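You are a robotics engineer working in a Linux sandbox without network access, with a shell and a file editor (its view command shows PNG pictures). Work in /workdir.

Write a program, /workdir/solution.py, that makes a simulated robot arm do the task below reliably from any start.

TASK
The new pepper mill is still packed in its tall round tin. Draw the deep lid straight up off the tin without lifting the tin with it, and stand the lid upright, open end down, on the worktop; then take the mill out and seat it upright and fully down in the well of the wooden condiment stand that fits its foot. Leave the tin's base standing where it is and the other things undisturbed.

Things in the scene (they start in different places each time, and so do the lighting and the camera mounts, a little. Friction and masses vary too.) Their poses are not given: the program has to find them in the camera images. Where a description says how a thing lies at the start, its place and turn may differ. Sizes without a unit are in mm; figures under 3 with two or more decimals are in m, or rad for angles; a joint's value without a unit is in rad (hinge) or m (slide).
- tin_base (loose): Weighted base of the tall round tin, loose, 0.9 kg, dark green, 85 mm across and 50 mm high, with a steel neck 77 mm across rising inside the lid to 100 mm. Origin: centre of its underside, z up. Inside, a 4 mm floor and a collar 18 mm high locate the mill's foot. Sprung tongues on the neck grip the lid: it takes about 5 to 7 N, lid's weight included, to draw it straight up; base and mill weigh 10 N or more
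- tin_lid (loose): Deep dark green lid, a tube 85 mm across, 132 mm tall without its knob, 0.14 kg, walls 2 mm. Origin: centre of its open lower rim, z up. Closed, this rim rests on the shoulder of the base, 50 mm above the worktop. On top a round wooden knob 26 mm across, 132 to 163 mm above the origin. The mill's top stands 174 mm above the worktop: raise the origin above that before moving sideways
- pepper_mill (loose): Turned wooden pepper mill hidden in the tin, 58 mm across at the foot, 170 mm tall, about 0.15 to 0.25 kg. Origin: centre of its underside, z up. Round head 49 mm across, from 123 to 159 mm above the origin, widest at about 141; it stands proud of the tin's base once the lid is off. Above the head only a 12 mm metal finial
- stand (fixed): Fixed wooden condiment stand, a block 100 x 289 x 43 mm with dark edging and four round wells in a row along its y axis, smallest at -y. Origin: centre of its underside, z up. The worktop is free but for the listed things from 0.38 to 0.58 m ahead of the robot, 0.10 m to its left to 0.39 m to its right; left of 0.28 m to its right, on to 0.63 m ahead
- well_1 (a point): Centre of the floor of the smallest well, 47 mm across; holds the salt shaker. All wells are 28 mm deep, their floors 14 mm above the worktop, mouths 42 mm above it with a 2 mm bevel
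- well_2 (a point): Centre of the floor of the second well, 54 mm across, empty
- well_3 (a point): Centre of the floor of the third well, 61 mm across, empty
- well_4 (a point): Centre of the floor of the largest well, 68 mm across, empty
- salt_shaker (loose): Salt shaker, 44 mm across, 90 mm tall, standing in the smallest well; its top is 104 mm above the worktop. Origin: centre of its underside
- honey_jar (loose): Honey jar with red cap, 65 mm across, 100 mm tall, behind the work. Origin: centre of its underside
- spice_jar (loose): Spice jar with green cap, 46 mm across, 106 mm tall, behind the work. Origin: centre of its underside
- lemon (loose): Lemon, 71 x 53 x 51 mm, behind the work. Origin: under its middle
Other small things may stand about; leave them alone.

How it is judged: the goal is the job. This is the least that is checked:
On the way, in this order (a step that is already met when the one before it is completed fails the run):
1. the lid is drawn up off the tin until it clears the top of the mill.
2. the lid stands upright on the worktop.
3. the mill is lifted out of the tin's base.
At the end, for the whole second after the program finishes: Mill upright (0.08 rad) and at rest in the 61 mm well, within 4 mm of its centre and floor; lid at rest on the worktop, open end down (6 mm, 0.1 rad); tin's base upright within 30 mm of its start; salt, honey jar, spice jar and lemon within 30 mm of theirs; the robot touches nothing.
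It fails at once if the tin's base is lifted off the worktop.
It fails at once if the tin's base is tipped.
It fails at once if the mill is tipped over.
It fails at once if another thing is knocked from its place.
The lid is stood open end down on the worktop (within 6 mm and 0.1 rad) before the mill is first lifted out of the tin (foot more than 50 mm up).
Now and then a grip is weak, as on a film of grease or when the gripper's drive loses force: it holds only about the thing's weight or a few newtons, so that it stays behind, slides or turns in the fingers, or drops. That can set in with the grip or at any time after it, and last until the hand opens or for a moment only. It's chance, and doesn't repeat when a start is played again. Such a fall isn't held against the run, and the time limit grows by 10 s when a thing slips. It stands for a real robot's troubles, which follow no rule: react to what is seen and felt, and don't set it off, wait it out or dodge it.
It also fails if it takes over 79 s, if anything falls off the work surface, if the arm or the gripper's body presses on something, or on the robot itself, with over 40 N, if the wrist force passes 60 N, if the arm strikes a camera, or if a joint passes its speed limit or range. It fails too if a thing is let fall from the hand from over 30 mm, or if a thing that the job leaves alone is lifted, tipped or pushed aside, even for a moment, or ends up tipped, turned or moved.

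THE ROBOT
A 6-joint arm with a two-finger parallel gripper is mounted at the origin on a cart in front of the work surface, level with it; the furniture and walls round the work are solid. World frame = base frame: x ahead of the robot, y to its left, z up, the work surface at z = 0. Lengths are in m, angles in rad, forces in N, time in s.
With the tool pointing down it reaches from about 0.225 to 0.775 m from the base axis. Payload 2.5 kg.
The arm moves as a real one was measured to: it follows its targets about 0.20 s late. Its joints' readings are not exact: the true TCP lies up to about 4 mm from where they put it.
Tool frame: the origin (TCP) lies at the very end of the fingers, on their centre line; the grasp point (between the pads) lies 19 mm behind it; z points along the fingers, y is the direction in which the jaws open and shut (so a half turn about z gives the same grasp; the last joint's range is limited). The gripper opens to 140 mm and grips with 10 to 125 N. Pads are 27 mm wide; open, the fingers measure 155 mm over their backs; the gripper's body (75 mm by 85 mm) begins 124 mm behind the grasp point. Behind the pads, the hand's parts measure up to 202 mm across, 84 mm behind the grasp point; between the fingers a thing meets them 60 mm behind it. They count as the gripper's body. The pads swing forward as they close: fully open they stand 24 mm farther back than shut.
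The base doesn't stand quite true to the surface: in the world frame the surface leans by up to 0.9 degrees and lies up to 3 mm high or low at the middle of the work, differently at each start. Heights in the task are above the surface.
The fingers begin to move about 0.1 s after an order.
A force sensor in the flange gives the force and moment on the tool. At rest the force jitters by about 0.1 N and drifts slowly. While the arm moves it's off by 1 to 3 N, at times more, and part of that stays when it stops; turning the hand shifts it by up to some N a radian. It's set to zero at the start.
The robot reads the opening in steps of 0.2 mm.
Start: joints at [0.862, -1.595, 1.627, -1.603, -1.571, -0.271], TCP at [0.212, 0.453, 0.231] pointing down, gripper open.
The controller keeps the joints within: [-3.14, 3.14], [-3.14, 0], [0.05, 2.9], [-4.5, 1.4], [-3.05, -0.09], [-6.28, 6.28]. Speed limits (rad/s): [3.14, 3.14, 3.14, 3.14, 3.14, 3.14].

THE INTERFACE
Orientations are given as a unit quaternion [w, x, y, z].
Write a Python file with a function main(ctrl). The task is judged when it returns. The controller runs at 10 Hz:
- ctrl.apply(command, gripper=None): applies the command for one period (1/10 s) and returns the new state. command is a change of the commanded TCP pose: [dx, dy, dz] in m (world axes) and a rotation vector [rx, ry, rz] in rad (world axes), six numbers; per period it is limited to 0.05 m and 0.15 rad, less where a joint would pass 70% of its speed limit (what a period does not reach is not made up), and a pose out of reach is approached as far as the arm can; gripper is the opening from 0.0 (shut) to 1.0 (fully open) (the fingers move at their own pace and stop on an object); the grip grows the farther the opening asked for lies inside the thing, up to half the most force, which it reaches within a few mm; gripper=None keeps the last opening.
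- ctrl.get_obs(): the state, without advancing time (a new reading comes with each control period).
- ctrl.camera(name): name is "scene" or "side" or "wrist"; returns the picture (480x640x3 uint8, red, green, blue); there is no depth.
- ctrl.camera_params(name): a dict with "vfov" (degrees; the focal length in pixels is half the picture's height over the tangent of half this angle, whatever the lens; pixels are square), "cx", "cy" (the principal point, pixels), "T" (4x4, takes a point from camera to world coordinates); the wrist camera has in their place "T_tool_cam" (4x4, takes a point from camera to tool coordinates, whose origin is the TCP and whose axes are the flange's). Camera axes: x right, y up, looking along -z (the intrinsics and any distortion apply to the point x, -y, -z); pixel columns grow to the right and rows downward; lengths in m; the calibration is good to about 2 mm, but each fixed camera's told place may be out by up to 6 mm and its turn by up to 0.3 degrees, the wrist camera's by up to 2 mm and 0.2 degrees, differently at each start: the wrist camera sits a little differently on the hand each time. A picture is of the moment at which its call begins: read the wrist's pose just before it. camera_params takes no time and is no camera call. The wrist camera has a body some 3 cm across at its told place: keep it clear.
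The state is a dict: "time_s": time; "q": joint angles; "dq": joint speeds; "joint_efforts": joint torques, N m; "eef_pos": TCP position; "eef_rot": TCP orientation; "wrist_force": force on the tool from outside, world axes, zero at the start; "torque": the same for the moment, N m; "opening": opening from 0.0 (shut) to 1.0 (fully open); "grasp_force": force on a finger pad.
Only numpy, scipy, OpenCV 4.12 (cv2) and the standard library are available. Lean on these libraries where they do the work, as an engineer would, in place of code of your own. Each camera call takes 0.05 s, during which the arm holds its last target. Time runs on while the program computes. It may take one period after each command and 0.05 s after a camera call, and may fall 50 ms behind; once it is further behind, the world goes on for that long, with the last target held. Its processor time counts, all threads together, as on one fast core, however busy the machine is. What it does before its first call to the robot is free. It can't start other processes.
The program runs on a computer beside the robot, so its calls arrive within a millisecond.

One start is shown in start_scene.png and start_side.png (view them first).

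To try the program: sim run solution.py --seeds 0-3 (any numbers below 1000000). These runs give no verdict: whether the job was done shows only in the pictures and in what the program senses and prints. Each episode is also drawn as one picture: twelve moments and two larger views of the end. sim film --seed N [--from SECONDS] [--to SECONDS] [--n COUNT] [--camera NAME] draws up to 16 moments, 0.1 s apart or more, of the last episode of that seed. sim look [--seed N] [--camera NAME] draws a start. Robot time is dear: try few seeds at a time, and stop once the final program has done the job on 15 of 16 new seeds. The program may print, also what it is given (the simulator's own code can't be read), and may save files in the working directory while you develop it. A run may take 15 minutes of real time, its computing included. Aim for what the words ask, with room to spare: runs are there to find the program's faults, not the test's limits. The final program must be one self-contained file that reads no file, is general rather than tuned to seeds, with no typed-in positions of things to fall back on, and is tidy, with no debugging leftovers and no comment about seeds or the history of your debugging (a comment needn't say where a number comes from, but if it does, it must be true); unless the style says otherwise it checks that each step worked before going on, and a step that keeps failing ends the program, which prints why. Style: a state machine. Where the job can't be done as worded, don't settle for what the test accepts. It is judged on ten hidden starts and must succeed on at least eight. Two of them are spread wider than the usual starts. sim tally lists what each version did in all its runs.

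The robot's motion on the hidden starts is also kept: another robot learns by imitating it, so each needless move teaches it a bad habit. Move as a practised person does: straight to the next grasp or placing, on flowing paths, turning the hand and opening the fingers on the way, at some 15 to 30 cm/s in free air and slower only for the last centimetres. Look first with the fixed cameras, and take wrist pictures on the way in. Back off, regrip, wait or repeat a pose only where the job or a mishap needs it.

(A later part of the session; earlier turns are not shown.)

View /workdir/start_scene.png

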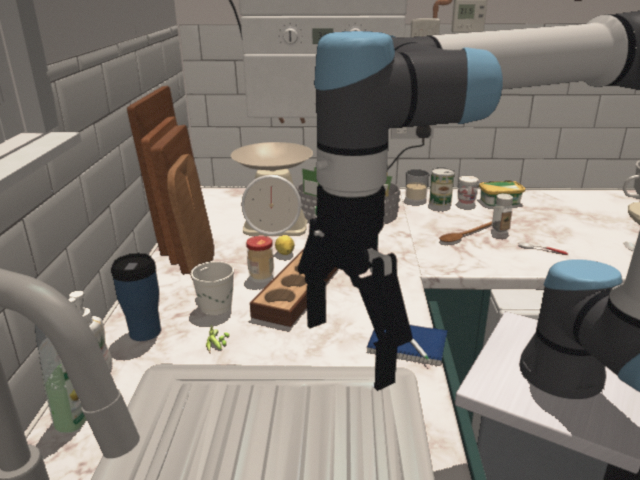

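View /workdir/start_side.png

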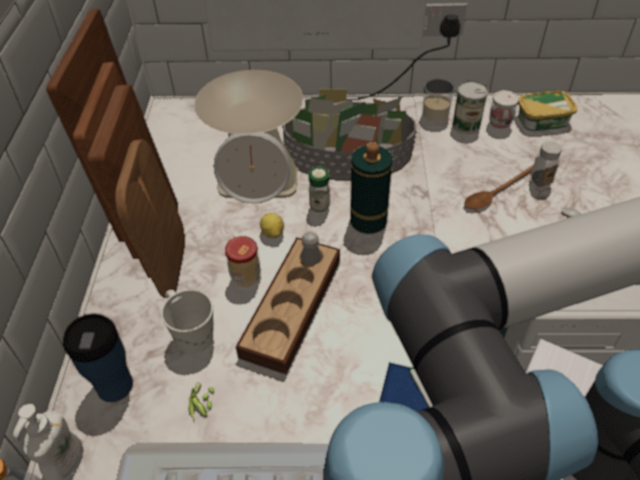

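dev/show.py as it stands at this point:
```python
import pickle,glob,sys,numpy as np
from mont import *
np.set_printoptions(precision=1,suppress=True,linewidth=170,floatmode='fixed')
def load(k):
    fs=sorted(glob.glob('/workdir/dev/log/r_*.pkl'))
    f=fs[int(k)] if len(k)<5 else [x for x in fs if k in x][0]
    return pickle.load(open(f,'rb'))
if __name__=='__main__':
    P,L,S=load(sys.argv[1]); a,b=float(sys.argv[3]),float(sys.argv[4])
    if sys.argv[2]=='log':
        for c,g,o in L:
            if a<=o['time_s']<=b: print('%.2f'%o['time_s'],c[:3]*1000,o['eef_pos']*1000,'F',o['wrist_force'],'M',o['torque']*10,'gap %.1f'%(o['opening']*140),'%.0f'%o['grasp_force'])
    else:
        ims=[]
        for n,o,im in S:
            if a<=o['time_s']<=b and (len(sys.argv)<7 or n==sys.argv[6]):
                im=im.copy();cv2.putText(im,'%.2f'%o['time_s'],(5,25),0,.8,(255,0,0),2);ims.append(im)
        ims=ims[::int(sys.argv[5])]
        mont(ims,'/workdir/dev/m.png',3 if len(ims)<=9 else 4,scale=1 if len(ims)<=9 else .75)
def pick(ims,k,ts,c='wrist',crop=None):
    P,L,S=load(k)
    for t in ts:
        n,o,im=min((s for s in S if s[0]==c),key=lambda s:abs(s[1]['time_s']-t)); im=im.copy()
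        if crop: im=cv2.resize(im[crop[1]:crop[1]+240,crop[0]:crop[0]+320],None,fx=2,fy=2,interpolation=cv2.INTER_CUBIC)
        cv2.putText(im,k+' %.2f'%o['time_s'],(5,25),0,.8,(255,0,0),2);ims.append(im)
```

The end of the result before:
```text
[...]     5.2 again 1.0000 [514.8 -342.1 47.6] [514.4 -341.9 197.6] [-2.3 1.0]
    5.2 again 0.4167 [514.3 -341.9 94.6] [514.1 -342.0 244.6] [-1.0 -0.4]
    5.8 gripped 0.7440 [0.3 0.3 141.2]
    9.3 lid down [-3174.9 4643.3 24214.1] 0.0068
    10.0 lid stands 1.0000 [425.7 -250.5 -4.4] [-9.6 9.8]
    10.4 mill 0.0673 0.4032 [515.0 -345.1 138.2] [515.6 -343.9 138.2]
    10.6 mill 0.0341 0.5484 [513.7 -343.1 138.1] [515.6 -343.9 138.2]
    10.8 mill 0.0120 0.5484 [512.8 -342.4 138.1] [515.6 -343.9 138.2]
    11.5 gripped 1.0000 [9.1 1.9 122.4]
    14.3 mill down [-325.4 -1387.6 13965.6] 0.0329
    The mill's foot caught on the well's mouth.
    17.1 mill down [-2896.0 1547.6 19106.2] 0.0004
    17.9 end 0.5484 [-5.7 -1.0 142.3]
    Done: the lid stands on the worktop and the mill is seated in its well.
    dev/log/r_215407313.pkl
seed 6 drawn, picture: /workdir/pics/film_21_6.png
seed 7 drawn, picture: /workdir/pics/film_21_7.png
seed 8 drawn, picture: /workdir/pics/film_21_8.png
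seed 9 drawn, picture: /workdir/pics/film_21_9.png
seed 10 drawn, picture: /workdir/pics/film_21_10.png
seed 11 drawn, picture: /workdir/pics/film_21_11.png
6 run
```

```bash
cd /workdir/dev; sed -n '/^seed 11: /,/dev.log/p' out.txt | grep -v "track lid"; sed -n '/^seed 7: /,/gripped/p' out.txt;  sed -n '/^seed 9: /,/dev.log/p' out.txt | grep -A30 carry_mill;  python3 show.py 5407313 log 3.6 6 | cut -c1-140; python3 - <<'E'
from show import *
ims=[]
pick(ims,'5407313',[2.9,3.1,3.4,4.5,5.1,13.0,13.3,14.9,17.9])
mont(ims,'m.png',3)
E
```

View /workdir/dev/m.png

```text
seed 11: ran (19.25 s)
  peaks (forces smoothed over 0.04 s; joint_speed as a share of its limit): {'wrist_N': 32.3, 'joint_speed': 0.31}
  printed:
    0.0 STATE locate
    0.1 tin [520.0 -335.0 50.0] 0.8772 [71.2 -13.3 -223.1]
    0.1 STATE reach_tin
    3.0 lid 0.1902 0.9605 [515.7 -344.8 191.2] [-13.8 24.5]
    3.2 lid 0.1202 0.8553 [514.5 -342.0 193.2] [-20.7 34.8]
    3.5 lid 0.0527 0.6000 [514.0 -341.2 193.2] [-20.1 32.0]
    3.9 STATE plan
    3.9 stand [560.0 -5.0 0.0] [-207.9 978.1] 0.9221
    4.0 well [563.5 6.9 -1.3] 0.7260 spot [425.0 -250.0 -12.0]
    4.0 STATE grip
    4.5 gripped 0.3333 [2.2 4.6 141.3]
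    4.5 STATE carry_lid
    The grip on the lid is weak; setting it back.
    4.7 STATE put_back
    4.8 STATE look_again
    5.2 again 1.0000 [514.7 -342.1 47.4] [514.4 -341.9 197.4] [-2.0 1.0]
    5.2 again 1.0000 [514.7 -342.1 47.5] [514.4 -341.9 197.5] [-2.1 1.0]
    5.2 again 1.0000 [514.8 -342.1 47.6] [514.4 -341.9 197.6] [-2.3 1.0]
    5.2 again 0.4167 [514.3 -341.9 94.6] [514.1 -342.0 244.6] [-1.0 -0.4]
    5.2 STATE reach_again
    5.2 STATE grip
    5.8 gripped 0.7440 [0.3 0.3 141.2]
    5.8 STATE carry_lid
    8.4 STATE set_lid
    9.3 lid down [-3174.9 4643.3 24214.1] 0.0068
    9.6 STATE reach_mill
    10.0 lid stands 1.0000 [425.7 -250.5 -4.4] [-9.6 9.8]
    10.4 mill 0.0673 0.4032 [515.0 -345.1 138.2] [515.6 -343.9 138.2]
    10.6 mill 0.0341 0.5484 [513.7 -343.1 138.1] [515.6 -343.9 138.2]
    10.8 mill 0.0120 0.5484 [512.8 -342.4 138.1] [515.6 -343.9 138.2]
    10.9 STATE grip
    11.5 gripped 1.0000 [9.1 1.9 122.4]
    11.5 STATE carry_mill
    11.9 track mill 0.9787 [9.3 1.9 122.4] [-85.0 -9.7] 0.0511 False
    12.2 track mill 0.6933 [2.1 0.4 122.4] [-38.1 -1.3] 0.3653 False
    12.4 track mill 0.7733 [2.3 0.2 122.4] [-40.4 0.5] 0.3242 False
    12.7 track mill 0.7733 [2.0 0.3 122.4] [-38.1 -0.4] 0.3067 False
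    12.9 track mill 0.8000 [1.9 -0.1 122.4] [-39.1 2.2] 0.1632 False
    13.2 track mill 0.7733 [2.2 0.1 122.4] [-39.6 0.6] 0.3324 False
    13.4 track mill 0.7733 [2.1 -0.2 122.4] [-38.1 2.5] 0.3607 False
    13.4 well 0.8714 [562.6 19.7 -1.5]
    13.7 track mill 0.7733 [2.1 0.0 122.4] [-38.4 1.4] 0.3581 False
    13.7 well 0.8462 [562.0 16.3 -2.7]
    13.9 track mill 0.7733 [2.3 0.0 122.4] [-39.9 1.3] 0.3961 False
    13.9 well 0.7541 [561.8 14.7 -4.0]
    14.2 STATE seat_mill
    14.3 mill down [-325.4 -1387.6 13965.6] 0.0329
    The mill's foot caught on the well's mouth.
    14.3 STATE line_up
    14.6 track mill 0.7600 [2.4 0.1 122.4] [-40.6 0.9] 0.4067 False
    14.6 well 0.9661 [561.8 12.5 5.1]
    14.8 STATE seat_mill
    17.1 mill down [-2896.0 1547.6 19106.2] 0.0004
    17.3 STATE withdraw
    17.9 end 0.5484 [-5.7 -1.0 142.3]
    Done: the lid stands on the worktop and the mill is seated in its well.
    dev/log/r_215407313.pkl
seed 7: ran (16.35 s)
  peaks (forces smoothed over 0.04 s; joint_speed as a share of its limit): {'wrist_N': 22.42, 'joint_speed': 0.26}
  printed:
    0.0 STATE locate
    0.1 tin [740.0 335.0 50.0] 0.5465 [69.9 -11.7 -222.0]
    0.1 STATE survey
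    1.4 survey 0.3747 0.6668 [315.0 125.0 50.0]
    1.6 survey 0.3047 0.7527 [285.0 80.0 50.0]
    1.9 survey 0.2347 0.9981 [455.0 -25.0 50.0]
    1.9 STATE reach_tin
    2.1 lid 0.1354 1.0000 [450.3 -31.8 198.5] [-10.0 -12.3]
    2.4 lid 0.0687 1.0000 [449.9 -31.6 198.5] [-10.4 -13.2]
    2.9 STATE plan
    2.9 stand [475.0 -300.0 0.0] [-104.5 994.5] 0.8695
    3.0 well [480.7 -286.4 7.1] 0.7609 spot [565.0 45.0 0.7]
    3.0 STATE grip
    3.5 gripped 0.6667 [0.9 -1.9 141.4]
    8.6 STATE carry_mill
    9.1 track mill 1.0000 [8.9 0.0 122.6] [-59.3 2.1] 0.2612 False
    9.3 track mill 0.7733 [2.9 1.3 122.6] [-22.7 -5.7] 0.2982 False
    9.6 track mill 0.8267 [2.5 1.2 122.6] [-21.6 -4.9] 0.2171 False
    9.8 track mill 0.7733 [2.4 1.2 122.6] [-20.7 -4.9] 0.3075 False
    10.1 track mill 0.7763 [2.4 1.3 122.6] [-20.6 -5.5] 0.2840 False
    10.3 track mill 0.7333 [2.3 1.3 122.6] [-20.3 -5.1] 0.2778 False
    10.3 well 0.7067 [512.8 -234.1 14.0]
    10.6 track mill 0.6184 [2.1 1.8 122.6] [-20.0 -8.4] 0.2906 False
    10.6 well 0.5417 [512.8 -234.1 14.0]
    10.8 track mill 0.6711 [2.1 1.7 122.6] [-19.3 -7.9] 0.2510 False
    10.8 well 0.5735 [512.8 -234.1 14.0]
    11.0 STATE line_up
    11.3 track mill 0.6800 [2.2 1.5 122.6] [-19.5 -6.7] 0.2319 False
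    11.3 well 0.5303 [512.8 -234.1 14.0]
    11.4 well 0.8182 [516.6 -250.7 12.8]
    11.9 STATE seat_mill
    14.2 mill down [-920.6 2837.6 13656.6] -0.0001
    14.4 STATE withdraw
    15.1 end 0.5645 [-2.7 2.3 137.8]
    Done: the lid stands on the worktop and the mill is seated in its well.
    dev/log/r_215333657.pkl
3.65 [ 514.6 -342.1  194.1] [ 514.0 -338.5  226.9] F [-2.0  1.9  0.4] M [-1.0 -0.6  0.2] gap 52.3 0
3.75 [ 514.5 -342.0  187.1] [ 514.5 -340.8  208.7] F [-1.8  1.9 -0.9] M [-0.5 -0.4  0.3] gap 51.9 0
3.85 [ 514.5 -342.0  184.2] [ 514.5 -341.6  196.5] F [-1.4  1.8 -0.4] M [-0.3 -0.2  0.2] gap 51.9 0
4.00 [ 514.5 -342.0  184.2] [ 514.4 -341.9  187.4] F [-1.6  1.6  0.2] M [-0.3 -0.2  0.2] gap 51.9 0
4.10 [ 514.5 -342.0  184.2] [ 514.5 -342.0  185.4] F [-2.0  1.4  0.1] M [-0.2 -0.2  0.2] gap 42.0 0
4.20 [ 514.5 -342.0  184.2] [ 514.5 -342.1  184.6] F [-2.1  1.8  0.2] M [-0.2 -0.3  0.1] gap 36.0 0
4.30 [ 514.5 -342.0  184.2] [ 514.5 -342.1  184.3] F [-2.2  1.8  0.2] M [-0.2 -0.3  0.3] gap 30.0 0
4.40 [ 514.5 -342.0  184.2] [ 514.5 -342.0  184.3] F [-2.2  2.8  2.6] M [3.6 0.6 0.3] gap 24.9 21
4.50 [ 514.5 -342.0  184.2] [ 514.6 -342.0  184.6] F [-2.2  3.1  4.6] M [5.4 1.3 0.1] gap 22.9 61
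4.65 [ 514.5 -342.0  188.7] [ 514.5 -341.9  184.5] F [-1.8  1.8 -1.5] M [ 0.4 -1.0  0.2] gap 25.1 14
4.75 [ 514.5 -342.0  184.5] [ 514.4 -342.0  185.9] F [-1.6  2.6 -0.6] M [ 1.3 -0.0  0.2] gap 25.3 12
4.90 [ 514.4 -342.0  185.9] [ 514.5 -342.0  185.5] F [-2.0  2.5  1.2] M [ 1.7 -0.2  0.3] gap 25.3 12
5.00 [ 514.4 -342.0  185.9] [ 514.4 -342.1  185.4] F [-2.0  1.6  0.2] M [-0.4 -0.2  0.2] gap 47.6 0
5.10 [ 514.4 -342.0  185.9] [ 514.4 -342.1  185.6] F [-2.2  1.5  0.2] M [-0.2 -0.1  0.2] gap 72.6 0
5.25 [ 514.4 -341.9  188.4] [ 514.4 -342.0  185.9] F [-1.8  1.6 -0.2] M [-0.2 -0.3  0.2] gap 85.0 0
5.35 [ 514.4 -341.9  188.4] [ 514.4 -342.0  186.9] F [-2.1  1.8 -0.1] M [-0.2 -0.2  0.2] gap 62.7 0
5.45 [ 514.4 -341.9  188.4] [ 514.4 -342.0  187.8] F [-2.0  1.7  0.2] M [-0.2 -0.2  0.3] gap 38.0 0
5.55 [ 514.4 -341.9  188.4] [ 514.4 -342.0  188.2] F [-2.1  1.8 -0.1] M [-0.4 -0.2  0.2] gap 30.0 0
5.65 [ 514.4 -341.9  188.4] [ 514.4 -341.9  188.3] F [-2.1  2.1  0.4] M [ 1.8 -0.3  0.2] gap 24.7 20
5.75 [ 514.4 -341.9  188.4] [ 514.5 -341.9  188.6] F [-2.1  2.6  2.5] M [3.8 0.5 0.2] gap 22.5 62
5.90 [ 514.4 -341.9  193.0] [ 514.4 -341.8  188.7] F [-1.8  1.5 -2.4] M [ 0.1 -0.5  0.2] gap 22.5 62
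6.00 [ 514.4 -341.9  201.1] [ 514.2 -341.7  190.5] F [-1.9  1.8 -3.6] M [ 0.4 -0.9  0.1] gap 22.5 62
```

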